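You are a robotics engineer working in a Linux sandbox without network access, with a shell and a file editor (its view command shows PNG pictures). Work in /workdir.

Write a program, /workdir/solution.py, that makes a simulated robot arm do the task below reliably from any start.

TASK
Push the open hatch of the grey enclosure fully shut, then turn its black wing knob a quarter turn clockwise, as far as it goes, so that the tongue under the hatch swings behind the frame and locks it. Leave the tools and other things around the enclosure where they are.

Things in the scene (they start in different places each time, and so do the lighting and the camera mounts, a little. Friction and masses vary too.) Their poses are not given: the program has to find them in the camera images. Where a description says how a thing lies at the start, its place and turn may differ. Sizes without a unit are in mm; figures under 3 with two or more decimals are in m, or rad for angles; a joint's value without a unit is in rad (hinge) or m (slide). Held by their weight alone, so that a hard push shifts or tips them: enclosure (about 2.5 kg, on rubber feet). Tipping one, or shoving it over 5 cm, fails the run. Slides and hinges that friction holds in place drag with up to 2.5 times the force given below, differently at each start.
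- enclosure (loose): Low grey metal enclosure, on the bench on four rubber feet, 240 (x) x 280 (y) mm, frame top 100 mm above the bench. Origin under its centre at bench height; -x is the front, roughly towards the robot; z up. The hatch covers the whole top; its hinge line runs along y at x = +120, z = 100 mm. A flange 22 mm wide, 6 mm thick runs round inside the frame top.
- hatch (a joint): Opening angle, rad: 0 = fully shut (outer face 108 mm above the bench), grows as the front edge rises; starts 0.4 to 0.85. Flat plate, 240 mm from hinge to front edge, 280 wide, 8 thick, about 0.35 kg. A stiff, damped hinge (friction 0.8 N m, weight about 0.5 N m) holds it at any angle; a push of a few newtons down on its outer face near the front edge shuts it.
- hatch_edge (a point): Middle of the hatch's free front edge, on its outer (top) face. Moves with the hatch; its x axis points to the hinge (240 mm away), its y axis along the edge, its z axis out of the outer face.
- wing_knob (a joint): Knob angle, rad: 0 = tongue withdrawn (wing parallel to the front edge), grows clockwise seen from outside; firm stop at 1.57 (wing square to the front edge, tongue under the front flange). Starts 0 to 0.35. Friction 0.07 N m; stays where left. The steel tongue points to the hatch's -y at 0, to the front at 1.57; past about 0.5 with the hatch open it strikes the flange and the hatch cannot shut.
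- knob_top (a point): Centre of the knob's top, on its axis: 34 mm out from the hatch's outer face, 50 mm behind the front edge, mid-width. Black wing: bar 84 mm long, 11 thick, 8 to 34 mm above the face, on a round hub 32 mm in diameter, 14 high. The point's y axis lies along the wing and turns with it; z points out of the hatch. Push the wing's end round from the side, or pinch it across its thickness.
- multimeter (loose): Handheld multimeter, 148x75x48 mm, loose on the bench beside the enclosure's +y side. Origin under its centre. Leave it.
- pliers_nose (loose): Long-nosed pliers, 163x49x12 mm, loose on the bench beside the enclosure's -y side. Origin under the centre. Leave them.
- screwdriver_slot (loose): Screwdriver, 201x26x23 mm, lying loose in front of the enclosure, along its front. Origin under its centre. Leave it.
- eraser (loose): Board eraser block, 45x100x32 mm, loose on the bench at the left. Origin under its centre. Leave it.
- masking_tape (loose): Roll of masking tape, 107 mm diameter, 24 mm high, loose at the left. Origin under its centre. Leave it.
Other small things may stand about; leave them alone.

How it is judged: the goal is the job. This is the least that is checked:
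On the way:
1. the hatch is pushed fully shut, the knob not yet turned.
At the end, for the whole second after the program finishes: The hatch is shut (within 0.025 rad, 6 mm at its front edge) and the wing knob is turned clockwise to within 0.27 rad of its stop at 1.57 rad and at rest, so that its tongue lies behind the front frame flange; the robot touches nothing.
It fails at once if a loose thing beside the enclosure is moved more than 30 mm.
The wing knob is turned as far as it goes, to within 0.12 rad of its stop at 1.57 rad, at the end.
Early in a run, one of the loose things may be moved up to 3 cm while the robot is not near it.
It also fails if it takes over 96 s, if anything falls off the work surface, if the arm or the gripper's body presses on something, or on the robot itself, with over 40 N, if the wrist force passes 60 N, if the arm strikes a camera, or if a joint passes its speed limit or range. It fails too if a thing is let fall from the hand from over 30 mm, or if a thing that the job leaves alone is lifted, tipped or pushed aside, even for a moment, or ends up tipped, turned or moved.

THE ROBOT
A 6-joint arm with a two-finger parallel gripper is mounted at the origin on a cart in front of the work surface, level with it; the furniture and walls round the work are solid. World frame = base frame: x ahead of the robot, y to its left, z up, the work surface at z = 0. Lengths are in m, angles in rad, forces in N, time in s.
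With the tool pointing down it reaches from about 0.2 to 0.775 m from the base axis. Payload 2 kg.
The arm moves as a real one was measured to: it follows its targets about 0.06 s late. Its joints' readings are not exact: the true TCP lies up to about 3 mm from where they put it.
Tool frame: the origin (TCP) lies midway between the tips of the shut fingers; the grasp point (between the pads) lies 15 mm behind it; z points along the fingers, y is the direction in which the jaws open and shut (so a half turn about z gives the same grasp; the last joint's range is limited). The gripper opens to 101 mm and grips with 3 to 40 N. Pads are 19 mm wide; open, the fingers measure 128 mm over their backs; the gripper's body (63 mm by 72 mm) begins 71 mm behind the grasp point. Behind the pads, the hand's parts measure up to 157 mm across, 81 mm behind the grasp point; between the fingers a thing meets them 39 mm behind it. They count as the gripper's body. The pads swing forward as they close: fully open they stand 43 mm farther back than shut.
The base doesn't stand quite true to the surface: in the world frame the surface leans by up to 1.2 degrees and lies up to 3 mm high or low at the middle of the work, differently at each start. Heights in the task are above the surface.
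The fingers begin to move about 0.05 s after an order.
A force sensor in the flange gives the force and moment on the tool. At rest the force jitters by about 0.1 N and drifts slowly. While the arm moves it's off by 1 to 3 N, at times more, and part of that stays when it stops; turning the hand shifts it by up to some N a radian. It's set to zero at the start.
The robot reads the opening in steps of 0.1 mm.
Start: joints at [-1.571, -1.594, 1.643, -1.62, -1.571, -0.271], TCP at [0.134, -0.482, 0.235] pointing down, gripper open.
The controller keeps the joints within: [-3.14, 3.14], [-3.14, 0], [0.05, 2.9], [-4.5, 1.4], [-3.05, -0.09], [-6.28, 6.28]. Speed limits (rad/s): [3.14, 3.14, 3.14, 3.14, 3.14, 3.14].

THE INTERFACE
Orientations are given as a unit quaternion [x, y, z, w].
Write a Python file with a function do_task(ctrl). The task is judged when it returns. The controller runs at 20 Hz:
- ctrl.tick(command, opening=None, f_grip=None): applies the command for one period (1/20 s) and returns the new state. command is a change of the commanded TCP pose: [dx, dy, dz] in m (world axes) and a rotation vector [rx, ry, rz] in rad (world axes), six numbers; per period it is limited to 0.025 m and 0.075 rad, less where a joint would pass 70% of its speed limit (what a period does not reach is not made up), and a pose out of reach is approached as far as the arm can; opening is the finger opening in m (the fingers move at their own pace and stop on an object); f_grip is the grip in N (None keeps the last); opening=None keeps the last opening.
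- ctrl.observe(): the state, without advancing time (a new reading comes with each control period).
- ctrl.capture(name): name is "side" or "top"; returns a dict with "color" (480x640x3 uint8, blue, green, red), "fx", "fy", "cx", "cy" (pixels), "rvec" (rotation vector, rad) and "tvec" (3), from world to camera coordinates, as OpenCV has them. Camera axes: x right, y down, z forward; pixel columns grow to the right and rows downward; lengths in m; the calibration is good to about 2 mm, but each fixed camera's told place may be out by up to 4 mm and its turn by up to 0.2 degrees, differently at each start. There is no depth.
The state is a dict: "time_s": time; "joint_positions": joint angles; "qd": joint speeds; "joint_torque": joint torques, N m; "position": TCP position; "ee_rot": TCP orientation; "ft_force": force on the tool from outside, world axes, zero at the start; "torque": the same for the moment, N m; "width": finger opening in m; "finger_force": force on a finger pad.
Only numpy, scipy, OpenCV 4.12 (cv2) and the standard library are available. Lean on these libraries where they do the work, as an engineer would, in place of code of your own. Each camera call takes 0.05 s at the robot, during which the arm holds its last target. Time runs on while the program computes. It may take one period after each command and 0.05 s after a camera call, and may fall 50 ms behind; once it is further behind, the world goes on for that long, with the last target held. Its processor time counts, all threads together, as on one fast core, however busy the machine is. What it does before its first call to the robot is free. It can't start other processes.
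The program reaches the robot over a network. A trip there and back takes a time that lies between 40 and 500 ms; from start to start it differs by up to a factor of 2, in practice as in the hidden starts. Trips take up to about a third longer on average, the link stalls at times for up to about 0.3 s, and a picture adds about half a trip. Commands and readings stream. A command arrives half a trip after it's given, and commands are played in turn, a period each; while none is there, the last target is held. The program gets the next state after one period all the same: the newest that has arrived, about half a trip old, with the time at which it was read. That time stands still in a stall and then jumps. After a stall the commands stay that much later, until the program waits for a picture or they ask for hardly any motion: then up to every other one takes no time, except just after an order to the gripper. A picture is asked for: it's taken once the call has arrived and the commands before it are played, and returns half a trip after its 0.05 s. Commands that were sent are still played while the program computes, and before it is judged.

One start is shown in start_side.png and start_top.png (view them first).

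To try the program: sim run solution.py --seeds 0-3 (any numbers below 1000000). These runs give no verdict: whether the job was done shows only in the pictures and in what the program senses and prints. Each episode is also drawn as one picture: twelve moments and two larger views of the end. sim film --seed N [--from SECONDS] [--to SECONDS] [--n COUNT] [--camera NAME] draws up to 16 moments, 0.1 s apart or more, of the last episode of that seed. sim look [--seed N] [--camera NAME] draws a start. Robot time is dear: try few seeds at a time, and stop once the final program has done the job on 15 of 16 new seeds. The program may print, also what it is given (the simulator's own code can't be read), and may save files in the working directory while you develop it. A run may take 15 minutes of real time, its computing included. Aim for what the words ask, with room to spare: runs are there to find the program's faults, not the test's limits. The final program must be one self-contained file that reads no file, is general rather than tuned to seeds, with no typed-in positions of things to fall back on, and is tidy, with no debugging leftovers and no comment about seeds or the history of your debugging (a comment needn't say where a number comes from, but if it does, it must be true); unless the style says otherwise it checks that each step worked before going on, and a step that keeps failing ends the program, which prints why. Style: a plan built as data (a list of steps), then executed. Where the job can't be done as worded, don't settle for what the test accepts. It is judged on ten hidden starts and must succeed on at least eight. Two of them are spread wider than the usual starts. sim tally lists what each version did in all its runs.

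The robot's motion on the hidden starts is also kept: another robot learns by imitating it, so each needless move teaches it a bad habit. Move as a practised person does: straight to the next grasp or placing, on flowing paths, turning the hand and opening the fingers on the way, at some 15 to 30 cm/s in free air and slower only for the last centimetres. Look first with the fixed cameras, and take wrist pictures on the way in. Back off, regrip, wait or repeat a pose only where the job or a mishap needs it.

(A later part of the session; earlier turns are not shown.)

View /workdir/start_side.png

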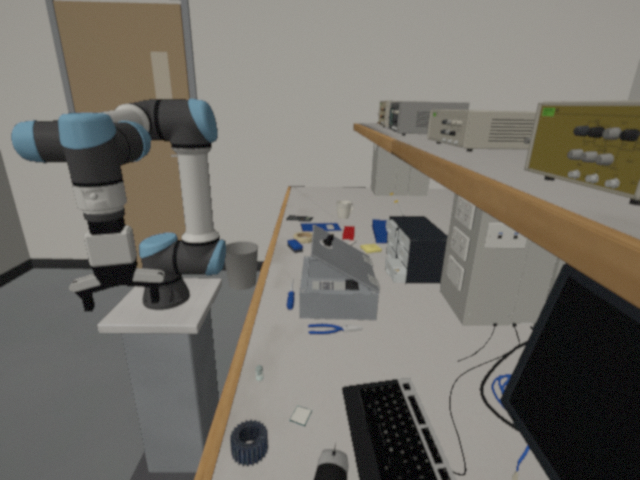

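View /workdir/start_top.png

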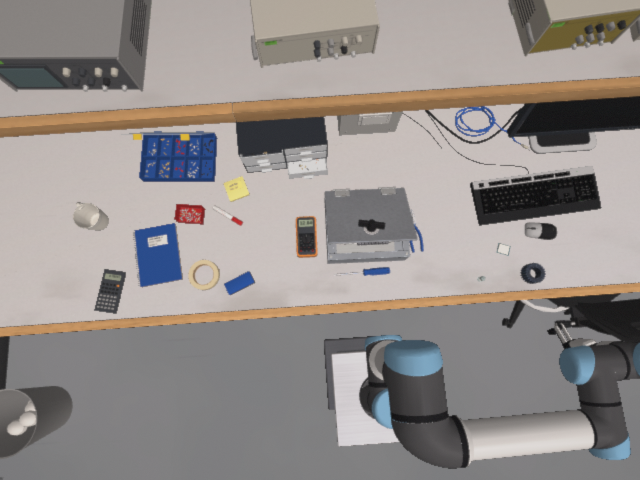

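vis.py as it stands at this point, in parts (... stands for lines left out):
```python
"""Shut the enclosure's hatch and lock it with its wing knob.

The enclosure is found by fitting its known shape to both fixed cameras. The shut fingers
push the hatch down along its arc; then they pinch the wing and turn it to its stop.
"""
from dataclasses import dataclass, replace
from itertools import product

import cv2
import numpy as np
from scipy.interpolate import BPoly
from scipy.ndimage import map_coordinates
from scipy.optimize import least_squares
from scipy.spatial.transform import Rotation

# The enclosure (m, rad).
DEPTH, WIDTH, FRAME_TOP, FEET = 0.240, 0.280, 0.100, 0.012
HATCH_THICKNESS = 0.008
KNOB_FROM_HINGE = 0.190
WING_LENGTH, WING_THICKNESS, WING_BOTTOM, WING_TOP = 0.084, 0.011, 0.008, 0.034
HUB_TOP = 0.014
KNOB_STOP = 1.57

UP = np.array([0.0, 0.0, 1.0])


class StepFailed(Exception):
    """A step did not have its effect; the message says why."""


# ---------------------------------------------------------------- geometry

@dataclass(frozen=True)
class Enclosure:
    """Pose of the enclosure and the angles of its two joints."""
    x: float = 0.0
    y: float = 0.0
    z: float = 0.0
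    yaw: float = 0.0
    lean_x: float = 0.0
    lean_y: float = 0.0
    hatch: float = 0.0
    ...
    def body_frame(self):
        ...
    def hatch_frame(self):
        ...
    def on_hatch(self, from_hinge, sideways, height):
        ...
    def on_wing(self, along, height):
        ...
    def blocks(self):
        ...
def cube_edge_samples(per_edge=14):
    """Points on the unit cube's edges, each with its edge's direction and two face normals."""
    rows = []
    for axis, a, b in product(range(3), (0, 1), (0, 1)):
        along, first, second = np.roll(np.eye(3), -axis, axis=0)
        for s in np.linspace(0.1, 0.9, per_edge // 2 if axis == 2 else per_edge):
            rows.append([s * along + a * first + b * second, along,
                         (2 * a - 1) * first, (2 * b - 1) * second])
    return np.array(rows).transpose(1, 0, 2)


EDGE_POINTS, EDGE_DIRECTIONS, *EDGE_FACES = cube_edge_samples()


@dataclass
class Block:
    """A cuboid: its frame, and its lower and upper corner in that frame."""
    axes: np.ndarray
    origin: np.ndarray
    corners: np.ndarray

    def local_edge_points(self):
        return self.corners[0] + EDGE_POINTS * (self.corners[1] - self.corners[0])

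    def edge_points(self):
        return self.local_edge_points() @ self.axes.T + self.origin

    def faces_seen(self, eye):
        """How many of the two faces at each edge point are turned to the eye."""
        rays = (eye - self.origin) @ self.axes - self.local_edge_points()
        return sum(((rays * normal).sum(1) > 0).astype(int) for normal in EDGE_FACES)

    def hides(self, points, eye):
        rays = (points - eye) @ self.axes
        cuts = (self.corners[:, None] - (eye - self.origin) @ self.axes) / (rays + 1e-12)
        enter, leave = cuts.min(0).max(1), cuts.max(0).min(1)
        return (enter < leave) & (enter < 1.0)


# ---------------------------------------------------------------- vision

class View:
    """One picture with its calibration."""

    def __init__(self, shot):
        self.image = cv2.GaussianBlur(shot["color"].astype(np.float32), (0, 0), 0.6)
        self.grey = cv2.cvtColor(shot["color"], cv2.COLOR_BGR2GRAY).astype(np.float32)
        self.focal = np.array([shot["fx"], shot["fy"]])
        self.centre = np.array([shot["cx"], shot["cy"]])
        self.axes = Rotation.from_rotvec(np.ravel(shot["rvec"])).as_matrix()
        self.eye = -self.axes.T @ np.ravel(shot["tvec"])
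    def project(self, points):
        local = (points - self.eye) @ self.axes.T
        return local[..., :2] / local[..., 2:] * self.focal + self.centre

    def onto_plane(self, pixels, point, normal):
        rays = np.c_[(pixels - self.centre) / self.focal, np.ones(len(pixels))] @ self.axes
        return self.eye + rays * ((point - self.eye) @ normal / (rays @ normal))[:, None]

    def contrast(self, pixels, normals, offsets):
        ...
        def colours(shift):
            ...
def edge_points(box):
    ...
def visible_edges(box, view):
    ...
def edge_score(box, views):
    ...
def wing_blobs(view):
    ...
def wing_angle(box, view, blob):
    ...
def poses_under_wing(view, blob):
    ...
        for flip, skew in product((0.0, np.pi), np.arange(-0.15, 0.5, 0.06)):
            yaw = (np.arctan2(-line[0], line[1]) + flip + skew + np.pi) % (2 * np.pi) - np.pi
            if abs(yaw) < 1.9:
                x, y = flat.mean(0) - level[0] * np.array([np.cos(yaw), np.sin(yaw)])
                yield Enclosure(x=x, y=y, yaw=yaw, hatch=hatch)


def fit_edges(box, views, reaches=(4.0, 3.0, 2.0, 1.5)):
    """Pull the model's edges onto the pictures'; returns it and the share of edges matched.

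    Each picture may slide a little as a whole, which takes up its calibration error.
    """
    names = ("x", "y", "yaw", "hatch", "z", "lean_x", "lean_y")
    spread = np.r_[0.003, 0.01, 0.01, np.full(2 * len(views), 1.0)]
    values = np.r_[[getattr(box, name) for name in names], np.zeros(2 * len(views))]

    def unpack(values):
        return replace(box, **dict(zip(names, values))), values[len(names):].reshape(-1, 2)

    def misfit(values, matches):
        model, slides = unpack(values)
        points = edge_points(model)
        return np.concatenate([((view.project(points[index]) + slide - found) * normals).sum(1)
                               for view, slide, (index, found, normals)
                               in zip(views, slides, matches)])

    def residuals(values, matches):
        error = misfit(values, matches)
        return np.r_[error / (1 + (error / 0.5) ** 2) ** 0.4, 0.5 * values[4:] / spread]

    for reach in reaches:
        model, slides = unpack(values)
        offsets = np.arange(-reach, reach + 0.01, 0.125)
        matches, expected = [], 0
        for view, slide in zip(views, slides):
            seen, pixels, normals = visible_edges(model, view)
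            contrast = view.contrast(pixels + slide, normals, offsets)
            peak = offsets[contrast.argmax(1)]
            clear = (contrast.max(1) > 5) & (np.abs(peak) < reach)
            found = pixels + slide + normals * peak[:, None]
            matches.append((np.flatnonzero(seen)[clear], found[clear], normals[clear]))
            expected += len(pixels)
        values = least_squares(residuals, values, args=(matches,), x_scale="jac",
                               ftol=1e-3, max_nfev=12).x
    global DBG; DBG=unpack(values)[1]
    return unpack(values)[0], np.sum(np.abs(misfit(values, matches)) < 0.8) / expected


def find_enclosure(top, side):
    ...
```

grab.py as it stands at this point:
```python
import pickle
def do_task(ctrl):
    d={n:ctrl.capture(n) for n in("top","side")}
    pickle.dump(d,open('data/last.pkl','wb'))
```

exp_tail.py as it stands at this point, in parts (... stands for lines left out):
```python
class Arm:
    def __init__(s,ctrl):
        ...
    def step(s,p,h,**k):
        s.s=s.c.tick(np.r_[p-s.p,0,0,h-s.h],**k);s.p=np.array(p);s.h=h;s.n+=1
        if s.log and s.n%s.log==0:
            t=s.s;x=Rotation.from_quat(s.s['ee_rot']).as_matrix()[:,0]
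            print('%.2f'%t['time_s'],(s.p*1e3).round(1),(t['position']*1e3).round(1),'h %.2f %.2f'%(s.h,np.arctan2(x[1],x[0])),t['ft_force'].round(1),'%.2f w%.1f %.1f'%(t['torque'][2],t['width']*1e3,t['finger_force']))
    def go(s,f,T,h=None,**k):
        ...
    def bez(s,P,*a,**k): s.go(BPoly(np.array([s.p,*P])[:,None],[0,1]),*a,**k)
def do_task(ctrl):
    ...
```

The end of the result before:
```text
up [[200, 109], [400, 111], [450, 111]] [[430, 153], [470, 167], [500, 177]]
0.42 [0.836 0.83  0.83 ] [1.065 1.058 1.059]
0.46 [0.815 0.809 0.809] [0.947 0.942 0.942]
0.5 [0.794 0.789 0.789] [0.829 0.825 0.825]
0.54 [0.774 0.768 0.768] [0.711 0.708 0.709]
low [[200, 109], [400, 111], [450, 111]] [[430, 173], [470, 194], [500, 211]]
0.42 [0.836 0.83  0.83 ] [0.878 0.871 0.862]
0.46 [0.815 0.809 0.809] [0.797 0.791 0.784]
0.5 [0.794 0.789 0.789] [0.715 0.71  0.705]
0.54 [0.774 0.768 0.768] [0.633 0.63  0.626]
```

```bash
cd /workdir; python3 - <<'E'
s=open('vis.py').read()
s=s[:s.index('def fit_edges')]
s=s.replace('''    """One picture with its calibration."""

    def __init__(self, shot):
''','''    """One picture with its calibration; slide is a correction to that, in pixels."""

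    def __init__(self, shot, slide=(0.0, 0.0)):
        self.slide = np.array(slide)
''')
s=s.replace("* self.focal + self.centre\n","* self.focal + self.centre + self.slide\n")
s=s.replace("""        rays = np.c_[(pixels - self.centre) / self.focal, np.ones(len(pixels))] @ self.axes
""","""        slopes = (pixels - self.centre - self.slide) / self.focal
        rays = np.c_[slopes, np.ones(len(pixels))] @ self.axes
""")
s=s.replace("from scipy.ndimage import map_coordinates\n","from scipy.ndimage import gaussian_filter1d\n")
s=s.replace("from itertools import product\n","from itertools import product\nfrom typing import Callable\n")
s=s.replace('''KNOB_STOP = 1.57
''','''KNOB_STOP = 1.57

# Motion (m, rad, s, N, N m).
PERIOD = 0.05
FREE_SPEED, NEAR_SPEED, ACCELERATION = 0.28, 0.13, 0.45
OVERLOAD = 45.0
PUSH_FROM_HINGE, PUSH_SIDEWAYS = 0.195, 0.092
SEAT_APPROACH, SEAT_TOLERANCE = 0.006, 0.012
SEAT_SPEED, SEAT_LEAD, SEAT_FORCE = 0.004, 0.0019, 6.0
PINCH_HEIGHT = HUB_TOP + 0.005
PINCH_OPENING, TOUCH_GRIP, TURN_GRIP = 0.045, 3.0, 20.0
TURN_SPEED = 0.7
STOP_SPEED, STOP_LEAD, STOP_TORQUE, STOP_TOLERANCE = 0.1, 0.06, 0.42, 0.1
CLEAR_HEIGHT = WING_TOP + 0.045
''')
s+='''def fit_edges(box, views, calibrate, reaches=(4.0, 3.0, 2.0, 1.5)):
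    """Pull the model's edges onto the pictures'; returns it and the share of edges matched.

    With calibrate, the bench's height and lean and each view's slide are fitted as well.
    """
    names = ["x", "y", "yaw", "hatch", "z", "lean_x", "lean_y"]
    values = np.concatenate([[getattr(box, name) for name in names], np.zeros(2 * len(views))])
    spread = np.r_[0.003, 0.01, 0.01, np.ones(2 * len(views))]
    free = len(values) if calibrate else 4

    def unpack(trial):
        full = np.r_[trial, values[free:]]
        return replace(box, **dict(zip(names, full))), full[len(names):].reshape(-1, 2)

    def misfit(trial, matches):
        model, slides = unpack(trial)
        points = edge_points(model)
        return np.concatenate([((view.project(points[index]) + slide - found) * normals).sum(1)
                               for view, slide, (index, found, normals)
                               in zip(views, slides, matches)])

    def residuals(trial, matches):
        error = misfit(trial, matches) / 0.5
        priors = np.r_[trial, values[free:]][4:] / spread
        return np.r_[error / (1 + error ** 2) ** 0.4, priors]

    for reach in reaches:
        model, slides = unpack(values[:free])
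        offsets = np.arange(-reach, reach + 0.01, 0.125)
        matches, expected = [], 0
        for view, slide in zip(views, slides):
            seen, pixels, normals = visible_edges(model, view)
            contrast = view.contrast(pixels + slide, normals, offsets)
            peak = offsets[contrast.argmax(1)]
            clear = (contrast.max(1) > 5) & (np.abs(peak) < reach)
            found = pixels + slide + normals * peak[:, None]
            matches.append((np.flatnonzero(seen)[clear], found[clear], normals[clear]))
            expected += len(pixels)
        values[:free] = least_squares(residuals, values[:free].copy(), args=(matches,),
                                      x_scale="jac", ftol=1e-3, max_nfev=12).x
    model, slides = unpack(values[:free])
    matched = np.sum(np.abs(misfit(values[:free], matches)) < 0.8) / expected
    for view, slide in zip(views, slides):
        view.slide = view.slide + slide
    return model, matched


def find_enclosure(top, side):
    """Search the pictures for the open enclosure, starting from every wing-like patch."""
    views = (top, side)
    guesses = [(box, blob) for blob in wing_blobs(top) for box in poses_under_wing(top, blob)]
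    if not guesses:
        raise StepFailed("no wing knob shows in the top picture")
    guesses.sort(key=lambda guess: -edge_score(guess[0], [top]))
    box, blob = max(guesses[:80], key=lambda guess: edge_score(guess[0], views))
    box, matched = fit_edges(box, views, calibrate=True)
    if matched < 0.45:
        raise StepFailed(f"only {matched:.0%} of the enclosure's edges match the pictures")
    return replace(box, knob=wing_angle(box, top, blob))


def find_nearby(box, views):
    """Find the enclosure again after it has been shifted by a few centimetres."""
    shifts = np.linspace(-0.04, 0.04, 11)
    guesses = [replace(box, x=box.x + dx, y=box.y + dy, yaw=box.yaw + turn)
               for dx, dy, turn in product(shifts, shifts, np.linspace(-0.18, 0.18, 7))]
    best = max(guesses, key=lambda guess: edge_score(guess, views))
    return fit_edges(best, views, calibrate=False)


# ---------------------------------------------------------------- motion

def bezier(*control_points):
    return BPoly(np.array(control_points)[:, None], [0, 1])(np.linspace(0, 1, 150))


def ease(fraction):
    fraction = np.clip(fraction, 0.0, 1.0)
    return fraction ** 2 * (3 - 2 * fraction)


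def timed(path, speed_limit):
    """One point per period along the path, from rest to rest, slowing down for bends."""
    chords = np.diff(path, axis=0)
    lengths = np.maximum(np.linalg.norm(chords, axis=1), 1e-9)
    bend = np.linalg.norm(np.diff(chords / lengths[:, None], axis=0), axis=1) / lengths[1:]
    speed = np.minimum(speed_limit, np.r_[0.0, np.sqrt(ACCELERATION / (bend + 1e-6)), 0.0])
    gain = 2 * ACCELERATION * np.r_[0.0, np.cumsum(lengths)]
    speed = np.sqrt((speed ** 2 + np.abs(gain - gain[:, None])).min(1))
    times = np.r_[0.0, np.cumsum(2 * lengths / (speed[1:] + speed[:-1]))]
    ticks = np.arange(0.0, times[-1] + 2 * PERIOD, PERIOD)
    points = np.column_stack([np.interp(ticks, times, column) for column in path.T])
    return gaussian_filter1d(points, 1.0, axis=0, mode="nearest")


class Arm:
    """The arm with its tool pointing down: a target position and a heading about the vertical."""

    def __init__(self, ctrl):
        self.ctrl = ctrl
        self.state = ctrl.observe()
        self.target = self.position
        self.heading = 0.0
        self.heading = self.measured_heading

    @property
    def position(self):
        return np.array(self.state["position"])

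    @property
    def measured_heading(self):
        x_axis = Rotation.from_quat(self.state["ee_rot"]).as_matrix()[:, 0]
        error = np.arctan2(x_axis[1], x_axis[0]) - self.heading
        return self.heading + (error + np.pi) % (2 * np.pi) - np.pi

    def heading_across(self, box):
        """The nearest heading at which the jaws shut across the wing."""
        return self.heading + (box.yaw - box.knob - self.heading) % np.pi - np.pi / 2

    def tick(self, target=None, heading=None, opening=None, grip=None):
        target = self.target if target is None else target
        heading = self.heading if heading is None else heading
        command = np.r_[target - self.target, 0.0, 0.0, heading - self.heading]
        self.state = self.ctrl.tick(command, opening=opening, f_grip=grip)
        self.target, self.heading = target, heading

    def check_load(self):
        force = np.linalg.norm(self.state["ft_force"])
        if force > OVERLOAD:
            raise StepFailed(f"the hand met an unexpected force of {force:.0f} N")

    def follow(self, points, heading=None, turned_by=1.0, opening=None, guarded=False):
        """Play timed points, turning to the heading over the first turned_by of them."""
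        start = self.heading
        turn = 0.0 if heading is None else heading - start
        for count, point in enumerate(points, 1):
            wanted = start + turn * ease(count / (len(points) * turned_by))
            self.tick(point, self.heading + np.clip(wanted - self.heading, -0.07, 0.07),
                      opening=opening if count == min(4, len(points)) else None)
            if guarded:
                self.check_load()


class KnobFollower:
    """Keeps the hand on the circle on which the pinched wing carries it.

    The wing deflects the arm wherever the target is off that circle, so the readings, though
    late, give the circle's centre and radius. Points in the plane are complex numbers here.
    """

    def __init__(self, arm):
        self.arm, self.start, self.start_heading = arm, arm.target, arm.heading
        self.normal, self.moment = np.zeros((2, 2), complex), np.zeros(2, complex)

    def basis(self, heading):
        return np.array([1.0, np.exp(1j * (heading - self.start_heading)) - 1.0])

    def turn_to(self, heading):
        arm = self.arm
        row = self.basis(arm.measured_heading)
        self.normal = 0.85 * self.normal + np.outer(row.conj(), row)
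        self.moment = 0.85 * self.moment + row.conj() * complex(*(arm.position - self.start)[:2])
        circle = np.linalg.solve(self.normal + np.diag([0.05, 0.02]), self.moment)
        offset = self.basis(heading) @ circle
        step = self.start + [offset.real, offset.imag, 0.0] - arm.target
        arm.tick(arm.target + np.clip(step, -0.0005, 0.0005), heading)
        arm.check_load()


# ---------------------------------------------------------------- steps

class Job:
    """What the steps share: the arm, the latest views and the belief about the enclosure."""

    def __init__(self, ctrl):
        self.ctrl = ctrl
        self.arm = Arm(ctrl)
        self.views = {}
        self.box = None
        self.free_torque = 0.0

    def look_again(self, name):
        return View(self.ctrl.capture(name), self.views[name].slide)


def locate(job):
    job.views = {name: View(job.ctrl.capture(name)) for name in ("top", "side")}
    job.box = find_enclosure(**job.views)


def push_point(box, hatch):
    """Where the fingertips push: beside the knob, on the right unless that side is turned away."""
    sideways = PUSH_SIDEWAYS if box.yaw > 0.6 else -PUSH_SIDEWAYS
    return replace(box, hatch=hatch).on_hatch(PUSH_FROM_HINGE, sideways, 0.0)


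def swing_hatch_down(job):
    """One stroke: over the hatch's front edge, onto its face and down its arc until nearly shut."""
    arm, box = job.arm, job.box
    angles = np.linspace(box.hatch + 0.05, SEAT_APPROACH / PUSH_FROM_HINGE, 60)
    arc = np.array([push_point(box, angle) for angle in angles])
    outward = (arc[0] - arc[1]) / np.linalg.norm(arc[0] - arc[1])
    crest = arm.target + 0.55 * (arc[0] - arm.target)
    crest[2] = arc[0, 2] + 0.11
    approach = bezier(arm.target, crest, arc[0] + 0.10 * UP, arc[0] + 0.05 * outward, arc[0])[:-1]
    limits = np.r_[np.full(len(approach), FREE_SPEED), np.full(len(arc), NEAR_SPEED)]
    arm.tick(grip=TURN_GRIP)
    arm.follow(timed(np.vstack([approach, arc]), limits), arm.heading_across(box),
               turned_by=0.55, opening=0.0, guarded=True)


def seat_hatch(job):
    """Press on until the frame stops the hatch, and take its height from that touch.

    The target never leads the late readings by more than SEAT_LEAD, which bounds the force.
    """
    arm, box = job.arm, job.box
    shut_height = push_point(box, 0.0)[2]
    drag = arm.state["ft_force"][2]
    for _ in range(round(12.0 / PERIOD)):
        force = arm.state["ft_force"][2]
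        drag = min(drag, force)
        gap = arm.position[2] - shut_height
        if gap < -SEAT_TOLERANCE:
            raise StepFailed("the fingers met nothing firm where the shut hatch should be")
        if force > drag + SEAT_FORCE and gap < SEAT_TOLERANCE:
            job.box = replace(box, hatch=0.0)
            job.height_error = gap
            arm.tick(np.r_[arm.target[:2], arm.position[2]])
            return
        room = arm.target[2] - (arm.position[2] - SEAT_LEAD)
        arm.tick(arm.target - UP * np.clip(room, 0.0, SEAT_SPEED * PERIOD))
    raise StepFailed(f"the hatch stays {gap * 1000:.0f} mm short of shut")


def confirm_pose(job):
    """See that the hatch is down and the enclosure still in place; if it is not, find it again."""
    box, side = job.box, job.look_again("side")
    seen, matched = fit_edges(box, [side], calibrate=False, reaches=(3.0, 1.5))
    shift = np.linalg.norm((seen.on_wing(0.0, 0.0) - box.on_wing(0.0, 0.0))[:2])
    if matched > 0.55 and shift < 0.005 and seen.hatch < 0.05:
        return
    seen, matched = find_nearby(box, [side, job.look_again("top")])
    if matched < 0.35:
        raise StepFailed("the shut enclosure does not show in the pictures")
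    if seen.hatch > 0.06:
        raise StepFailed(f"the hatch is still {seen.hatch:.2f} rad open")
    job.box = replace(seen, hatch=0.0)


def straddle_wing(job):
    """Hop onto the knob, opening the fingers on the way."""
    arm = job.arm
    goal = job.box.on_wing(0.0, PINCH_HEIGHT + job.height_error)
    crest = goal[2] + 0.038
    path = bezier(arm.target, np.r_[arm.target[:2], crest], np.r_[goal[:2], crest], goal)
    arm.follow(timed(path, FREE_SPEED), arm.heading_across(job.box), turned_by=0.7,
               opening=PINCH_OPENING)
    job.free_torque = arm.state["torque"][2]


def pinch_wing(job):
    arm = job.arm
    arm.tick(opening=0.0, grip=TOUCH_GRIP)
    for _ in range(30):
        arm.tick()
    arm.tick(opening=0.0, grip=TURN_GRIP)
    for _ in range(14):
        arm.tick()


def check_wing_held(arm):
    if abs(arm.state["width"] - WING_THICKNESS) > 0.004:
        raise StepFailed(f"the fingers are {arm.state['width'] * 1000:.0f} mm apart: not on the wing")


def turn_knob(job):
    """Turn briskly to where the stop should be, then slowly until its torque is felt."""
    arm = job.arm
    follower = KnobFollower(arm)
    start, sweep = arm.heading, max(KNOB_STOP - job.box.knob, 0.0)
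    duration = sweep / TURN_SPEED + 0.3
    profile = BPoly.from_derivatives([0.0, duration], [[0.0, 0.0], [sweep, STOP_SPEED]])
    start_angle = job.box.knob
    for time in np.arange(PERIOD, duration + 5.0, PERIOD):
        if time < duration:
            follower.turn_to(start - float(profile(time)))
        else:
            room = arm.heading - (arm.measured_heading - STOP_LEAD)
            follower.turn_to(arm.heading - np.clip(room, 0.0, STOP_SPEED * PERIOD))
        check_wing_held(arm)
        angle = start_angle + start - arm.measured_heading
        job.box = replace(job.box, knob=min(angle, KNOB_STOP))
        torque = arm.state["torque"][2] - job.free_torque
        if torque > STOP_TORQUE and angle > KNOB_STOP - STOP_TOLERANCE:
            return
        if torque > 2 * STOP_TORQUE:
            raise StepFailed(f"the knob jams at {angle:.2f} rad")
        if angle > KNOB_STOP + 2 * STOP_TOLERANCE:
            break
    raise StepFailed("the knob's stop was not felt")


def let_go(job):
    """Open the fingers and lift the hand clear of the knob."""
    arm = job.arm
    arm.tick(opening=PINCH_OPENING)
    for _ in range(2):
        arm.tick()
    arm.follow(timed(bezier(arm.target, arm.target + LIFT * UP), FREE_SPEED))
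    for _ in range(round(1.5 / PERIOD)):
        if arm.state["width"] > PINCH_OPENING - 0.005 and arm.state["finger_force"] < 0.5:
            return
        arm.tick()
    raise StepFailed("the fingers did not come free")


# ---------------------------------------------------------------- plan

@dataclass(frozen=True)
class Step:
    """An action, how often it may be tried, and what is done before another try."""
    name: str
    action: Callable
    tries: int = 1
    recovery: tuple = ()


PLAN = [
    Step("find the enclosure", locate, tries=3),
    Step("swing the hatch down", swing_hatch_down),
    Step("seat the hatch on its frame", seat_hatch),
    Step("confirm the enclosure's pose", confirm_pose, tries=2, recovery=(let_go,)),
    Step("straddle the wing", straddle_wing),
    Step("pinch the wing", pinch_wing, tries=3, recovery=(let_go, confirm_pose, straddle_wing)),
    Step("turn the knob to its stop", turn_knob, tries=2,
         recovery=(let_go, confirm_pose, straddle_wing, pinch_wing)),
    Step("let go", let_go),
]


def run_step(step, job):
    """Try the step as often as it allows; returns whether it worked."""
    for attempt in range(step.tries):
        try:
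            for action in (step.recovery if attempt else ()) + (step.action,):
                action(job)
            return True
        except StepFailed as reason:
            print(f"Could not {step.name} (try {attempt + 1} of {step.tries}): {reason}.")
    return False


def do_task(ctrl):
    job = Job(ctrl)
    for step in PLAN:
        if not run_step(step, job):
            print("Stopping: the job is not done.")
            return
    print("The hatch is shut and the knob is at its stop.")
'''
s=s.replace("CLEAR_HEIGHT = WING_TOP + 0.045","LIFT = 0.06").replace("        self.free_torque = 0.0\n","        self.height_error = 0.0\n        self.free_torque = 0.0\n")
open('solution.py','w').write(s)
E
cat > dev_tail.py <<'E'

# ---- development wrapper: logs everything
import pickle
SHIFT=None
_do=do_task
class Spy:
    def __init__(s,c): s.c=c;s.log=[];s.shots=[];s.step='';s.job=None
    def observe(s): return s.c.observe()
    def capture(s,n):
        d=s.c.capture(n);s.shots.append((n,d));return d
    def tick(s,cmd,**k):
        t=s.c.tick(cmd,**k);a=s.job.arm;s.log.append((s.step,a.target+cmd[:3],a.heading+cmd[5],t));return t
_rs=run_step
def run_step(step,job):
    c=job.ctrl;c.job=job;c.step=step.action.__name__;r=_rs(step,job)
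    if job.box: c.boxes[c.step]=dict(job.box.__dict__)
    if SHIFT and c.step=='locate':
        a=job.box.x*1e5;job.box=replace(job.box,x=job.box.x+SHIFT*np.cos(a),y=job.box.y+SHIFT*np.sin(a));print('belief shifted',np.cos(a),np.sin(a))
    return r
def do_task(ctrl):
    c=Spy(ctrl);c.boxes={};_do(c)
    pickle.dump(dict(log=c.log,shots=c.shots,boxes=c.boxes,dz=c.job.height_error,slides={n:v.slide for n,v in c.job.views.items()}),open('data/last.pkl','wb'))
E
cat > show.py <<'E'
import pickle,sys
from solution import *
np.set_printoptions(suppress=True,linewidth=200)
d=pickle.load(open(f'data/r{sys.argv[1]}.pkl','rb'));L=d['log'];B={k:Enclosure(**v) for k,v in d['boxes'].items()}
def hd(t,h):
    x=Rotation.from_quat(t['ee_rot']).as_matrix()[:,0];return h+(np.arctan2(x[1],x[0])-h+np.pi)%(2*np.pi)-np.pi
b=B['locate'];print('  box %.3f %.3f yaw %.2f hatch %.2f knob %.2f dz %.1f'%(b.x,b.y,b.yaw,b.hatch,b.knob,d['dz']*1e3),'shots',len(d['shots']),{k:sum(l[0]==k for l in L)/20 for k in B})
if len(d['shots'])>2:
    b0=replace(b,hatch=0);s,m=fit_edges(b0,[View(d['shots'][2][1],d['slides']['side'])],False,(3,1.5))
    print('  confirm m %.2f'%m,((s.on_wing(0,0)-b0.on_wing(0,0))*1e3).round(1),'hatch %.3f'%s.hatch,'used',((B['confirm_pose'].on_wing(0,0)-b0.on_wing(0,0))*1e3).round(1),'%.3f'%(B['confirm_pose'].yaw-b.yaw))
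T=[l for l in L if l[0]=='turn_knob']
if T: print('  turn: drift',((T[-1][1]-T[0][1])*1e3).round(1),'stop felt at %.3f'%((b.yaw-np.pi/2-hd(T[-1][3],T[-1][2]))%np.pi),'max torque %.2f'%max(l[3]['torque'][2] for l in L),'mid torque %.2f'%T[len(T)//2][3]['torque'][2],'max|Fz| %.1f'%max(abs(l[3]['ft_force'][2]) for l in T))
for i,(k,p,h,t) in enumerate(L):
    if any(k.startswith(a) for a in sys.argv[2:]) and i%2==0:
        print(k[:5],'%.2f'%t['time_s'],(p*1e3).round(1),(t['position']*1e3).round(1),'%.2f %.2f'%(h,hd(t,h)),t['ft_force'].round(1),'%.2f w%.1f %.1f'%(t['torque'][2],t['width']*1e3,t['finger_force']))
E
cat > dev.sh <<'E'
cat solution.py dev_tail.py > dev.py; [ -n "$SHIFT" ] && echo "SHIFT=$SHIFT" >> dev.py
for s in $1; do sim run dev.py --seeds $s | grep -v -e '^1 run' -e printed: | sed 's/peaks (.*): //'; mv data/last.pkl data/r$s.pkl; python3 show.py $s $2; done
E
bash dev.sh "3" "seat pinch turn let"; bash dev.sh "1" "pinch turn let"
```

```text
seed 3: ran (18.49 s, 0.18 s of it while the program computed)
  {'wrist_N': 28.44, 'joint_speed': 0.31}
    The hatch is shut and the knob is at its stop.
seed 3 drawn, picture: /workdir/pics/film_27_3.png
  box 0.525 -0.132 yaw 0.01 hatch 0.52 knob 0.23 dz -2.9 shots 3 {'locate': 0.0, 'swing_hatch_down': 3.5, 'seat_hatch': 3.45, 'confirm_pose': 0.0, 'straddle_wing': 1.35, 'pinch_wing': 2.3, 'turn_knob': 3.35, 'let_go': 1.0}
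  confirm m 0.56 [-0.7 -0.8  8.9] hatch 0.047 used [0. 0. 0.] 0.000
  turn: drift [-2.5  2.6  0. ] stop felt at 1.605 max torque 0.79 mid torque 0.21 max|Fz| 12.3
seat_ 4.77 [ 450.3 -224.5  110.7] [ 453.4 -224.   133.5] -1.78 -1.78 [0.8 3.9 3.9] -0.05 w-0.0 2.3
seat_ 4.88 [ 450.3 -224.5  110.7] [ 451.5 -224.   121.5] -1.78 -1.78 [1.9 3.5 2.3] -0.04 w-0.0 2.0
seat_ 4.95 [ 450.3 -224.5  110.7] [ 450.9 -224.   115.7] -1.78 -1.78 [0.9 2.  1.9] -0.02 w-0.0 1.6
seat_ 5.06 [ 450.3 -224.5  110.7] [ 450.5 -224.2  111.7] -1.78 -1.78 [2.3 1.1 1.7] -0.02 w-0.0 1.2
seat_ 5.15 [ 450.3 -224.5  110.3] [ 450.5 -224.2  110.8] -1.78 -1.78 [1.9 1.1 1.5] 0.00 w-0.0 1.1
seat_ 5.27 [ 450.3 -224.5  109.9] [ 450.4 -224.3  110.8] -1.78 -1.78 [1.7 0.9 1. ] -0.01 w-0.0 0.9
seat_ 5.37 [ 450.3 -224.5  109.5] [ 450.4 -224.3  110.8] -1.78 -1.78 [1.6 0.9 1.2] -0.00 w-0.0 0.9
seat_ 5.43 [ 450.3 -224.5  109.1] [ 450.4 -224.3  110.8] -1.78 -1.78 [1.5 0.8 1.1] -0.01 w-0.0 0.8
seat_ 5.57 [ 450.3 -224.5  108.9] [ 450.5 -224.3  110.7] -1.78 -1.78 [1.5 1.2 1.8] -0.00 w-0.0 1.1
seat_ 5.67 [ 450.3 -224.5  108.6] [ 450.4 -224.3  110.2] -1.78 -1.78 [1.7 0.8 1.9] -0.02 w0.0 1.1
seat_ 5.78 [ 450.3 -224.5  108.2] [ 450.4 -224.3  109.8] -1.78 -1.78 [1.7 0.8 1.9] -0.01 w0.0 1.1
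seat_ 5.85 [ 450.3 -224.5  107.8] [ 450.4 -224.3  109.5] -1.78 -1.78 [1.2 0.9 1.8] -0.01 w0.0 1.1
seat_ 5.96 [ 450.3 -224.5  107.4] [ 450.4 -224.3  109.1] -1.78 -1.78 [1.1 0.7 1.6] -0.00 w0.0 1.1
seat_ 6.05 [ 450.3 -224.5  107.1] [ 450.4 -224.3  108.9] -1.78 -1.78 [0.8 1.1 1.9] -0.00 w0.0 1.1
seat_ 6.17 [ 450.3 -224.5  106.9] [ 450.4 -224.3  108.5] -1.78 -1.78 [0.7 1.3 2.2] -0.02 w0.0 1.1
seat_ 6.25 [ 450.3 -224.5  106.5] [ 450.4 -224.3  108.2] -1.78 -1.78 [0.4 0.9 2.4] -0.01 w0.0 1.1
seat_ 6.35 [ 450.3 -224.5  106.1] [ 450.4 -224.3  107.8] -1.78 -1.78 [0.5 1.3 1.9] -0.01 w0.0 1.1
seat_ 6.46 [ 450.3 -224.5  105.7] [ 450.3 -224.3  107.4] -1.78 -1.78 [0.5 1.1 2.3] -0.01 w0.0 1.1
seat_ 6.55 [ 450.3 -224.5  105.3] [ 450.3 -224.3  107.1] -1.78 -1.78 [0.2 1.2 2.2] -0.00 w0.0 1.1
seat_ 6.66 [ 450.3 -224.5  105.1] [ 450.3 -224.3  106.8] -1.78 -1.78 [0.  1.6 2.6] -0.00 w0.0 1.2
seat_ 6.77 [ 450.3 -224.5  104.7] [ 450.3 -224.3  106.3] -1.78 -1.78 [0.1 1.4 2.6] 0.00 w0.0 1.2
seat_ 6.85 [ 450.3 -224.5  104.3] [ 450.3 -224.3  106. ] -1.78 -1.78 [-0.6  1.1  2.2] 0.00 w0.0 1.2
seat_ 6.97 [ 450.3 -224.5  103.9] [ 450.3 -224.3  105.6] -1.78 -1.78 [-0.6  1.2  2.2] -0.01 w0.0 1.2
seat_ 7.07 [ 450.3 -224.5  103.5] [ 450.3 -224.3  105.3] -1.78 -1.78 [-0.7  0.6  2.5] 0.00 w0.0 1.2
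seat_ 7.17 [ 450.3 -224.5  103.2] [ 450.3 -224.3  105. ] -1.78 -1.78 [-0.7  0.6  2.2] 0.00 w0.0 1.2
seat_ 7.23 [ 450.3 -224.5  102.9] [ 450.3 -224.3  104.7] -1.78 -1.78 [-0.2  0.5  2.3] 0.02 w0.0 1.2
seat_ 7.32 [ 450.3 -224.5  102.6] [ 450.3 -224.3  104.4] -1.78 -1.78 [-0.8  0.7  2. ] 0.01 w0.0 1.2
seat_ 7.47 [ 450.3 -224.5  102.3] [ 450.3 -224.3  103.8] -1.78 -1.78 [-0.7  0.8  2. ] 0.03 w-0.0 1.3
seat_ 7.57 [ 450.3 -224.5  101.9] [ 450.3 -224.3  103.5] -1.78 -1.78 [-0.4  0.5  1.8] 0.03 w-0.0 1.3
seat_ 7.67 [ 450.3 -224.5  101.5] [ 450.3 -224.3  103.2] -1.78 -1.78 [-0.4  0.7  2.4] 0.03 w-0.0 1.3
seat_ 7.77 [ 450.3 -224.5  101.2] [ 450.3 -224.3  102.8] -1.78 -1.78 [-0.5  0.7  2. ] 0.03 w-0.0 1.3
seat_ 7.86 [ 450.3 -224.5  100.8] [ 450.3 -224.3  102.6] -1.78 -1.78 [-0.6  0.7  2.2] 0.02 w-0.0 1.3
seat_ 7.97 [ 450.3 -224.5  100.5] [ 450.3 -224.3  102.2] -1.78 -1.78 [-0.3  0.8  2.2] 0.03 w-0.0 1.3
seat_ 8.07 [ 450.3 -224.5  100.1] [ 450.3 -224.3  101.9] -1.78 -1.78 [-1.4  1.6  6.1] 0.03 w-0.0 3.2
seat_ 8.13 [ 450.3 -224.5  101.8] [ 450.4 -224.4  101.8] -1.78 -1.78 [-2.7  2.1  8.9] 0.04 w-0.0 4.6
pinch 10.19 [ 453.5 -132.4  120.7] [ 453.3 -140.4  136.7] -1.78 -1.78 [ 0.3 -0.6 -0.6] 0.01 w45.0 0.0
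pinch 10.29 [ 453.5 -132.4  120.7] [ 453.4 -134.7  129.5] -1.78 -1.78 [ 0.7 -1.6  0.1] 0.02 w45.0 0.0
pinch 10.37 [ 453.5 -132.4  120.7] [ 453.4 -132.9  124.9] -1.78 -1.78 [-0.6 -0.5 -1.4] 0.01 w45.0 0.0
pinch 10.49 [ 453.5 -132.4  120.7] [ 453.4 -132.3  121.1] -1.78 -1.78 [-0.5 -1.2 -0.1] -0.00 w45.0 0.0
pinch 10.58 [ 453.5 -132.4  120.7] [ 453.4 -132.4  120.7] -1.78 -1.78 [ 0.4 -0.9 -0.2] 0.01 w45.0 0.0
pinch 10.68 [ 453.5 -132.4  120.7] [ 453.5 -132.4  120.7] -1.78 -1.78 [ 0.3 -1.  -0.6] 0.02 w33.8 0.0
pinch 10.79 [ 453.5 -132.4  120.7] [ 453.5 -132.4  120.7] -1.78 -1.78 [ 0.2 -0.8 -0.5] 0.00 w20.0 0.0
pinch 10.88 [ 453.5 -132.4  120.7] [ 453.1 -132.4  120.7] -1.78 -1.78 [-4.3  0.3  3.8] -0.03 w16.3 2.3
pinch 10.99 [ 453.5 -132.4  120.7] [ 453.1 -132.4  120.8] -1.78 -1.78 [-4.3  0.4  3.6] -0.03 w16.3 2.3
pinch 11.08 [ 453.5 -132.4  120.7] [ 453.1 -132.4  120.8] -1.78 -1.78 [-4.1  0.5  3.5] -0.02 w16.3 2.3
pinch 11.19 [ 453.5 -132.4  120.7] [ 453.1 -132.4  120.8] -1.78 -1.78 [-4.3  0.7  3.8] -0.02 w16.3 2.3
pinch 11.28 [ 453.5 -132.4  120.7] [ 453.1 -132.4  120.8] -1.78 -1.78 [-4.3  0.4  3.5] -0.01 w16.3 2.3
pinch 11.38 [ 453.5 -132.4  120.7] [ 453.1 -132.3  120.7] -1.78 -1.78 [-4.4  0.6  3.6] -0.02 w16.3 2.3
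pinch 11.49 [ 453.5 -132.4  120.7] [ 453.1 -132.4  120.8] -1.78 -1.78 [-4.3  0.3  3.7] -0.02 w16.3 2.3
pinch 11.59 [ 453.5 -132.4  120.7] [ 453.1 -132.4  120.8] -1.78 -1.78 [-4.4  0.4  3.5] -0.01 w16.3 2.3
pinch 11.70 [ 453.5 -132.4  120.7] [ 453.1 -132.4  120.8] -1.78 -1.78 [-4.3  0.3  3.7] -0.03 w16.3 2.3
pinch 11.79 [ 453.5 -132.4  120.7] [ 453.1 -132.3  120.8] -1.78 -1.78 [-4.3  0.4  3.7] -0.01 w16.3 2.3
pinch 11.90 [ 453.5 -132.4  120.7] [ 453.1 -132.4  120.8] -1.78 -1.78 [-4.4  0.3  3.5] -0.02 w16.3 2.3
pinch 11.97 [ 453.5 -132.4  120.7] [ 453.1 -132.3  120.8] -1.78 -1.78 [-4.4  0.3  3.6] -0.01 w16.3 2.3
pinch 12.09 [ 453.5 -132.4  120.7] [ 453.1 -132.3  120.7] -1.78 -1.78 [-4.3  0.5  3.6] -0.02 w16.3 2.3
pinch 12.19 [ 453.5 -132.4  120.7] [ 452.8 -132.5  121. ] -1.78 -1.78 [-10.5   1.   11.3] -0.05 w10.0 20.6
pinch 12.28 [ 453.5 -132.4  120.7] [ 452.8 -132.5  121. ] -1.78 -1.78 [-10.6   1.   11.2] -0.05 w10.0 20.6
pinch 12.39 [ 453.5 -132.4  120.7] [ 452.8 -132.5  121. ] -1.78 -1.78 [-10.6   1.2  11.3] -0.06 w10.0 20.6
turn_ 12.47 [ 453.  -132.5  120.7] [ 452.8 -132.5  121. ] -1.78 -1.78 [-10.7   1.1  11.2] -0.05 w10.0 20.6
turn_ 12.57 [ 452.8 -132.5  120.7] [ 452.8 -132.5  121. ] -1.80 -1.78 [-10.7   1.1  11.4] -0.05 w10.0 20.6
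turn_ 12.68 [ 452.8 -132.5  120.7] [ 452.8 -132.5  121. ] -1.83 -1.78 [-10.6   1.   11.1] -0.05 w10.0 20.6
turn_ 12.78 [ 452.8 -132.5  120.7] [ 452.8 -132.5  121. ] -1.87 -1.78 [-10.5   1.1  11.2] -0.05 w10.0 20.6
turn_ 12.87 [ 452.8 -132.5  120.7] [ 452.8 -132.5  121. ] -1.92 -1.78 [-10.6   1.1  11.3] -0.05 w10.0 20.6
turn_ 12.99 [ 452.8 -132.5  120.7] [ 452.6 -132.5  121.1] -1.98 -1.79 [-6.2  1.   7.7] 0.11 w10.0 20.3
turn_ 13.09 [ 452.7 -132.5  120.7] [ 452.6 -132.5  121.1] -2.05 -1.81 [-6.7  1.1  8.6] 0.19 w10.0 20.4
turn_ 13.18 [ 452.5 -132.5  120.7] [ 452.5 -132.5  121. ] -2.12 -1.84 [-7.3  0.8  9. ] 0.19 w10.0 20.4
turn_ 13.29 [ 452.3 -132.5  120.7] [ 452.4 -132.5  121. ] -2.20 -1.89 [-8.8  1.   9.3] 0.19 w10.0 20.5
turn_ 13.39 [ 452.1 -132.4  120.7] [ 452.4 -132.5  121. ] -2.29 -1.95 [-9.2  1.1 10.6] 0.21 w10.0 20.6
turn_ 13.48 [ 451.9 -132.3  120.7] [ 452.2 -132.5  121. ] -2.37 -2.00 [-8.8  1.7 11.1] 0.21 w10.0 20.7
turn_ 13.60 [ 451.7 -132.1  120.7] [ 452.1 -132.4  121. ] -2.46 -2.09 [-9.6  1.5 10.3] 0.21 w10.0 20.7
turn_ 13.68 [ 451.4 -132.   120.7] [ 451.9 -132.3  121. ] -2.55 -2.15 [-9.9  1.9 11.4] 0.22 w10.0 20.7
turn_ 13.78 [ 451.2 -131.8  120.7] [ 451.7 -132.2  121. ] -2.64 -2.23 [-9.3  1.5 12.3] 0.23 w10.0 20.7
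turn_ 13.89 [ 451.  -131.6  120.7] [ 451.5 -132.1  121. ] -2.72 -2.33 [-9.4  1.6 11.2] 0.21 w10.0 20.6
turn_ 13.99 [ 450.9 -131.3  120.7] [ 451.4 -132.   121. ] -2.80 -2.41 [-8.6  2.3 11.2] 0.22 w10.0 20.6
turn_ 14.09 [ 450.8 -131.1  120.7] [ 451.2 -131.8  121. ] -2.88 -2.50 [-8.4  1.9 10.1] 0.22 w10.0 20.6
turn_ 14.19 [ 450.7 -130.9  120.7] [ 451.  -131.6  121. ] -2.94 -2.59 [-6.7  1.4 10.1] 0.22 w10.0 20.5
turn_ 14.28 [ 450.6 -130.7  120.7] [ 450.9 -131.4  121. ] -3.00 -2.66 [-6.6  2.   9.1] 0.21 w10.0 20.4
turn_ 14.38 [ 450.6 -130.5  120.7] [ 450.8 -131.2  121. ] -3.05 -2.74 [-5.6  1.2  9.3] 0.22 w10.0 20.4
turn_ 14.47 [ 450.5 -130.4  120.7] [ 450.7 -131.   121. ] -3.09 -2.82 [-5.4  1.3  8.5] 0.21 w10.0 20.3
turn_ 14.58 [ 450.5 -130.3  120.7] [ 450.6 -130.8  121. ] -3.12 -2.90 [-5.1  0.2  8.4] 0.21 w10.0 20.3
turn_ 14.69 [ 450.5 -130.2  120.7] [ 450.6 -130.6  121. ] -3.12 -2.97 [-4.8  0.4  7.3] 0.21 w10.0 20.2
turn_ 14.78 [ 450.5 -130.2  120.7] [ 450.6 -130.4  121. ] -3.12 -3.02 [-4.4 -0.6  7.4] 0.21 w10.0 20.2
turn_ 14.86 [ 450.5 -130.2  120.7] [ 450.5 -130.3  121. ] -3.12 -3.06 [-4.1 -1.2  7.3] 0.22 w10.0 20.1
turn_ 14.97 [ 450.5 -130.2  120.7] [ 450.5 -130.2  121. ] -3.13 -3.10 [-4.6 -0.9  7. ] 0.20 w10.0 20.1
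turn_ 15.09 [ 450.5 -130.1  120.7] [ 450.5 -130.1  121. ] -3.14 -3.12 [-4.1 -1.9  6.4] 0.21 w10.0 20.1
turn_ 15.18 [ 450.5 -130.1  120.7] [ 450.5 -130.1  121. ] -3.15 -3.12 [-3.8 -1.8  6.7] 0.21 w10.0 20.1
turn_ 15.29 [ 450.5 -130.1  120.7] [ 450.5 -130.1  121.1] -3.16 -3.12 [-3.7 -2.   6.9] 0.21 w10.0 20.1
turn_ 15.39 [ 450.5 -130.   120.7] [ 450.5 -130.1  121.1] -3.17 -3.12 [-3.6 -1.9  6.7] 0.21 w10.0 20.1
turn_ 15.48 [ 450.5 -130.   120.7] [ 450.5 -130.1  121.1] -3.18 -3.13 [-3.5 -1.9  6.2] 0.21 w10.0 20.0
turn_ 15.56 [ 450.5 -130.   120.7] [ 450.5 -130.1  121.1] -3.19 -3.14 [-3.5 -2.2  6.3] 0.25 w10.0 20.1
turn_ 15.68 [ 450.5 -129.9  120.7] [ 450.5 -130.1  121.1] -3.20 -3.15 [-3.  -1.8  6.6] 0.38 w10.0 20.7
turn_ 15.78 [ 450.5 -129.9  120.7] [ 450.5 -130.   121.1] -3.21 -3.16 [-2.8 -2.2  6.3] 0.46 w10.0 21.7
let_g 15.89 [ 450.5 -129.9  120.7] [ 450.5 -130.   121.1] -3.21 -3.17 [-3.4 -2.9  6.4] 0.54 w10.0 23.4
let_g 15.98 [ 450.5 -129.9  121. ] [ 450.5 -130.   121.1] -3.21 -3.18 [-3.3 -3.4  6.7] 0.61 w10.0 24.9
let_g 16.09 [ 450.5 -129.9  123.6] [ 450.5 -130.   121.1] -3.21 -3.19 [-4.  -3.1  5.6] 0.69 w10.0 26.9
let_g 16.18 [ 450.5 -129.9  130.3] [ 450.5 -130.   121.1] -3.21 -3.20 [-3.7 -3.4  6.5] 0.74 w10.0 28.7
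let_g 16.29 [ 450.5 -129.9  141.5] [ 450.5 -129.9  120.9] -3.21 -3.21 [-0.6 -3.5 -0.1] 0.03 w15.1 0.0
let_g 16.39 [ 450.5 -129.9  155.8] [ 450.5 -129.9  120.8] -3.21 -3.21 [-0.6 -3.7 -0.2] 0.03 w27.7 0.0
let_g 16.49 [ 450.5 -129.9  168.3] [ 450.4 -129.9  121.9] -3.21 -3.21 [-0.8 -3.6 -1.1] 0.04 w40.4 0.0
let_g 16.59 [ 450.5 -129.9  176.4] [ 450.4 -129.8  126.2] -3.21 -3.21 [-0.8 -2.9 -1.6] 0.03 w45.0 0.0
let_g 16.68 [ 450.5 -129.9  180. ] [ 450.4 -129.8  134.1] -3.21 -3.21 [-0.3 -3.4 -1.6] 0.03 w45.0 0.0
let_g 16.78 [ 450.5 -129.9  180.7] [ 450.4 -129.9  146.7] -3.21 -3.21 [-0.1 -3.3 -1.3] 0.03 w45.0 0.0
seed 1: ran (19.47 s, 0.33 s of it while the program computed)
  {'wrist_N': 25.76, 'joint_speed': 0.28}
    The hatch is shut and the knob is at its stop.
seed 1 drawn, picture: /workdir/pics/film_28_1.png
  box 0.573 0.201 yaw 0.97 hatch 0.48 knob 0.13 dz 2.3 shots 3 {'locate': 0.0, 'swing_hatch_down': 4.65, 'seat_hatch': 2.4, 'confirm_pose': 0.0, 'straddle_wing': 1.3, 'pinch_wing': 2.3, 'turn_knob': 3.75, 'let_go': 1.0}
  confirm m 0.68 [0.3 0.8 5.2] hatch 0.028 used [0. 0. 0.] 0.000
  turn: drift [ 5.5 -0.6  0. ] stop felt at 1.621 max torque 0.83 mid torque 0.12 max|Fz| 9.8
pinch 10.72 [536.  142.9 126. ] [519.2 153.2 148.7] -0.73 -0.73 [2.4 2.6 1. ] 0.05 w45.0 0.0
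pinch 10.82 [536.  142.9 126. ] [529.2 147.1 142. ] -0.73 -0.73 [2.4 4.3 0.5] 0.07 w45.0 0.0
pinch 10.94 [536.  142.9 126. ] [534.5 143.7 133.2] -0.73 -0.73 [2.8 3.7 0.3] 0.07 w45.0 0.0
pinch 11.04 [536.  142.9 126. ] [535.8 142.9 127.9] -0.73 -0.73 [ 2.3  3.2 -0.2] 0.07 w45.0 0.0
pinch 11.14 [536.  142.9 126. ] [535.9 142.9 126. ] -0.73 -0.73 [ 2.5  3.3 -0.5] 0.07 w45.0 0.0
pinch 11.22 [536.  142.9 126. ] [536.  142.9 125.9] -0.73 -0.73 [ 2.4  2.9 -0.2] 0.06 w39.0 0.0
pinch 11.34 [536.  142.9 126. ] [536.  142.9 126. ] -0.73 -0.73 [ 2.3  2.9 -0.3] 0.05 w24.2 0.0
pinch 11.44 [536.  142.9 126. ] [535.8 142.6 126. ] -0.73 -0.73 [-1.5 -0.1  3.8] 0.03 w16.1 2.4
pinch 11.52 [536.  142.9 126. ] [535.8 142.6 126. ] -0.73 -0.73 [-1.3  0.   3.6] 0.03 w16.0 2.3
pinch 11.64 [536.  142.9 126. ] [535.8 142.6 126.1] -0.73 -0.73 [-1.3  0.1  3.5] 0.03 w16.0 2.3
pinch 11.70 [536.  142.9 126. ] [535.8 142.6 126.1] -0.73 -0.73 [-1.4 -0.   3.5] 0.03 w16.0 2.3
pinch 11.83 [536.  142.9 126. ] [535.8 142.6 126.1] -0.73 -0.73 [-1.4  0.1  3.4] 0.02 w16.0 2.3
pinch 11.93 [536.  142.9 126. ] [535.8 142.5 126.1] -0.73 -0.73 [-1.4  0.   3.5] 0.02 w16.0 2.3
pinch 12.04 [536.  142.9 126. ] [535.8 142.5 126.1] -0.73 -0.73 [-1.2 -0.   3.5] 0.02 w16.0 2.3
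pinch 12.12 [536.  142.9 126. ] [535.8 142.6 126.1] -0.73 -0.73 [-1.2 -0.1  3.4] 0.02 w16.0 2.3
pinch 12.24 [536.  142.9 126. ] [535.8 142.5 126.1] -0.73 -0.73 [-1.4 -0.   3.6] 0.02 w16.0 2.3
pinch 12.33 [536.  142.9 126. ] [535.8 142.5 126.1] -0.73 -0.73 [-1.4 -0.1  3.5] 0.02 w16.0 2.3
pinch 12.44 [536.  142.9 126. ] [535.8 142.5 126.1] -0.73 -0.73 [-1.3 -0.   3.6] 0.02 w16.0 2.3
pinch 12.53 [536.  142.9 126. ] [535.8 142.5 126.1] -0.73 -0.73 [-1.4 -0.   3.5] 0.02 w16.0 2.3
pinch 12.64 [536.  142.9 126. ] [535.8 142.5 126.1] -0.73 -0.73 [-1.5  0.   3.5] 0.03 w16.0 2.3
pinch 12.73 [536.  142.9 126. ] [535.9 142.  126.5] -0.73 -0.73 [-2.8 -3.1  7.1] -0.05 w9.9 20.9
pinch 12.81 [536.  142.9 126. ] [535.9 142.  126.4] -0.73 -0.73 [-4.3 -3.2  9.6] -0.04 w9.9 21.3
pinch 12.93 [536.  142.9 126. ] [535.9 142.  126.4] -0.73 -0.73 [-4.3 -3.3  9.5] -0.05 w9.9 21.3
turn_ 13.04 [535.9 142.1 126. ] [535.9 142.  126.4] -0.74 -0.73 [-4.3 -3.4  9.6] -0.04 w9.9 21.3
turn_ 13.13 [535.9 142.1 126. ] [535.9 142.  126.4] -0.76 -0.73 [-4.3 -3.5  9.8] -0.05 w9.9 21.3
turn_ 13.24 [535.9 142.1 126. ] [535.9 142.  126.4] -0.79 -0.73 [-4.3 -3.5  9.7] -0.05 w9.9 21.3
turn_ 13.32 [535.9 142.1 126. ] [535.9 142.  126.4] -0.84 -0.73 [-4.1 -3.4  9.5] -0.05 w9.9 21.3
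turn_ 13.43 [535.9 142.1 126. ] [535.9 142.  126.4] -0.89 -0.73 [-4.1 -3.4  9.4] -0.04 w9.9 21.3
turn_ 13.54 [535.9 142.  126. ] [535.9 141.8 126.4] -0.95 -0.74 [-2.8  0.6  8.7] 0.04 w9.9 21.1
turn_ 13.64 [535.9 141.9 126. ] [535.9 141.8 126.4] -1.02 -0.75 [-2.1  1.   7.8] 0.12 w9.9 21.1
turn_ 13.74 [535.9 141.8 126. ] [535.9 141.8 126.4] -1.10 -0.78 [-1.2  1.4  7.8] 0.13 w9.9 21.0
turn_ 13.84 [535.9 141.7 126. ] [536.  141.9 126.4] -1.18 -0.82 [-0.6  2.   6.1] 0.13 w9.9 20.9
turn_ 13.93 [536.2 141.8 126. ] [536.1 142.  126.5] -1.27 -0.87 [0.5 2.5 5.5] 0.13 w9.9 20.8
turn_ 14.04 [536.5 142.  126. ] [536.2 142.1 126.5] -1.35 -0.94 [2.7 2.8 5. ] 0.14 w9.9 20.6
turn_ 14.12 [536.9 142.2 126. ] [536.3 142.2 126.5] -1.44 -0.99 [4.2 3.9 3.3] 0.16 w9.9 20.4
turn_ 14.24 [537.2 142.3 126. ] [536.5 142.3 126.5] -1.53 -1.08 [6.6 5.5 2. ] 0.16 w9.9 20.2
turn_ 14.30 [537.5 142.3 126. ] [536.7 142.3 126.5] -1.62 -1.12 [7.7 5.7 0.1] 0.17 w9.9 20.1
turn_ 14.43 [537.8 142.3 126. ] [536.9 142.4 126.5] -1.71 -1.23 [ 7.5  6.2 -0.3] 0.14 w9.9 20.1
turn_ 14.54 [538.2 142.4 126. ] [537.3 142.6 126.5] -1.79 -1.33 [7.5 5.8 0.2] 0.15 w9.9 20.1
turn_ 14.63 [538.6 142.4 126. ] [537.6 142.7 126.5] -1.87 -1.41 [6.8 4.7 0.3] 0.12 w9.9 20.1
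turn_ 14.74 [539.  142.4 126. ] [538.  142.7 126.5] -1.94 -1.51 [ 7.   3.5 -0.2] 0.12 w9.9 20.0
turn_ 14.82 [539.4 142.4 126. ] [538.3 142.8 126.5] -2.00 -1.57 [ 7.1  3.5 -0.7] 0.12 w9.9 20.0
turn_ 14.93 [539.7 142.3 126. ] [538.6 142.7 126.5] -2.06 -1.67 [ 5.2  2.5 -0.1] 0.10 w9.9 20.0
turn_ 15.03 [539.9 142.2 126. ] [539.  142.7 126.5] -2.10 -1.76 [ 5.4  1.7 -0.3] 0.10 w9.9 20.0
turn_ 15.14 [540.1 142.2 126. ] [539.4 142.6 126.5] -2.14 -1.84 [4.5 1.  0.2] 0.10 w9.9 20.1
turn_ 15.22 [540.3 142.1 126. ] [539.7 142.6 126.5] -2.16 -1.90 [ 3.   0.9 -0.1] 0.09 w9.9 20.1
turn_ 15.32 [540.4 142.1 126. ] [540.  142.5 126.5] -2.17 -1.97 [2.3 0.5 0.5] 0.08 w9.9 20.2
turn_ 15.43 [540.6 142.1 126. ] [540.4 142.3 126.5] -2.17 -2.04 [ 0.9 -0.5  2.3] 0.08 w9.9 20.3
turn_ 15.54 [540.7 142.1 126. ] [540.6 142.2 126.5] -2.17 -2.09 [ 0.3 -0.2  1.2] 0.07 w9.9 20.3
turn_ 15.62 [540.7 142.1 126. ] [540.7 142.1 126.5] -2.17 -2.12 [-0.6 -0.6  1.5] 0.06 w9.9 20.3
turn_ 15.73 [540.8 142.  126. ] [540.9 142.1 126.5] -2.18 -2.15 [-1.3 -0.   2. ] 0.06 w9.9 20.4
turn_ 15.84 [540.9 142.  126. ] [541.  142.1 126.4] -2.19 -2.17 [-2.5 -0.7  2.6] 0.05 w9.9 20.5
turn_ 15.93 [541. 142. 126.] [541.  142.1 126.4] -2.20 -2.17 [-3.6 -0.5  3.3] 0.04 w9.9 20.5
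turn_ 16.04 [541. 142. 126.] [541.1 142.  126.4] -2.21 -2.17 [-4.5 -0.5  3.6] 0.04 w9.9 20.6
turn_ 16.14 [541.1 141.9 126. ] [541.1 142.  126.4] -2.22 -2.17 [-4.8 -0.7  3.9] 0.04 w9.9 20.6
turn_ 16.23 [541.2 141.9 126. ] [541.1 142.  126.4] -2.23 -2.17 [-5.  -0.5  4.5] 0.04 w9.9 20.6
turn_ 16.34 [541.2 141.9 126. ] [541.2 142.  126.4] -2.24 -2.19 [-5.2 -0.8  4.7] 0.19 w9.9 20.8
turn_ 16.43 [541.3 141.8 126. ] [541.2 142.  126.4] -2.25 -2.19 [-5.5 -0.9  5. ] 0.29 w9.9 21.3
turn_ 16.54 [541.3 141.8 126. ] [541.3 142.  126.4] -2.26 -2.21 [-6.3 -0.5  5.4] 0.36 w9.9 22.4
turn_ 16.64 [541.4 141.8 126. ] [541.3 142.  126.4] -2.27 -2.22 [-6.5 -0.4  5.7] 0.44 w9.9 23.8
let_g 16.72 [541.4 141.8 126. ] [541.4 142.  126.4] -2.27 -2.22 [-7.3 -0.5  6.1] 0.49 w9.9 24.9
let_g 16.81 [541.4 141.8 126. ] [541.4 141.9 126.4] -2.27 -2.23 [-7.7 -0.6  6. ] 0.56 w9.9 26.5
let_g 16.93 [541.4 141.8 127.1] [541.4 141.9 126.4] -2.27 -2.24 [-7.8 -0.4  6.4] 0.65 w9.9 28.9
let_g 17.03 [541.4 141.8 131.6] [541.4 141.9 126.5] -2.27 -2.25 [-8.  -0.7  6.9] 0.72 w9.9 30.9
let_g 17.13 [541.4 141.8 140.6] [541.5 141.9 126.5] -2.27 -2.26 [-9.  -0.1  7.2] 0.79 w9.9 33.1
let_g 17.23 [541.4 141.8 153.8] [541.4 141.9 126.4] -2.27 -2.27 [-7.6  0.9 -0.6] 0.26 w11.5 11.7
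let_g 17.32 [541.4 141.8 167.8] [541.4 141.8 126. ] -2.27 -2.27 [-6.3 -0.7 -0. ] -0.04 w22.4 0.0
let_g 17.41 [541.4 141.8 178.1] [541.3 141.8 126.2] -2.27 -2.27 [-6.4 -0.8 -0.3] -0.04 w33.0 0.0
let_g 17.52 [541.4 141.8 184. ] [541.3 141.8 129.1] -2.27 -2.27 [-6.  -0.8 -0.6] -0.04 w44.9 0.0
let_g 17.62 [541.4 141.8 185.8] [541.2 141.8 136. ] -2.27 -2.27 [-6.5 -0.4 -0.8] -0.05 w45.0 0.0
```

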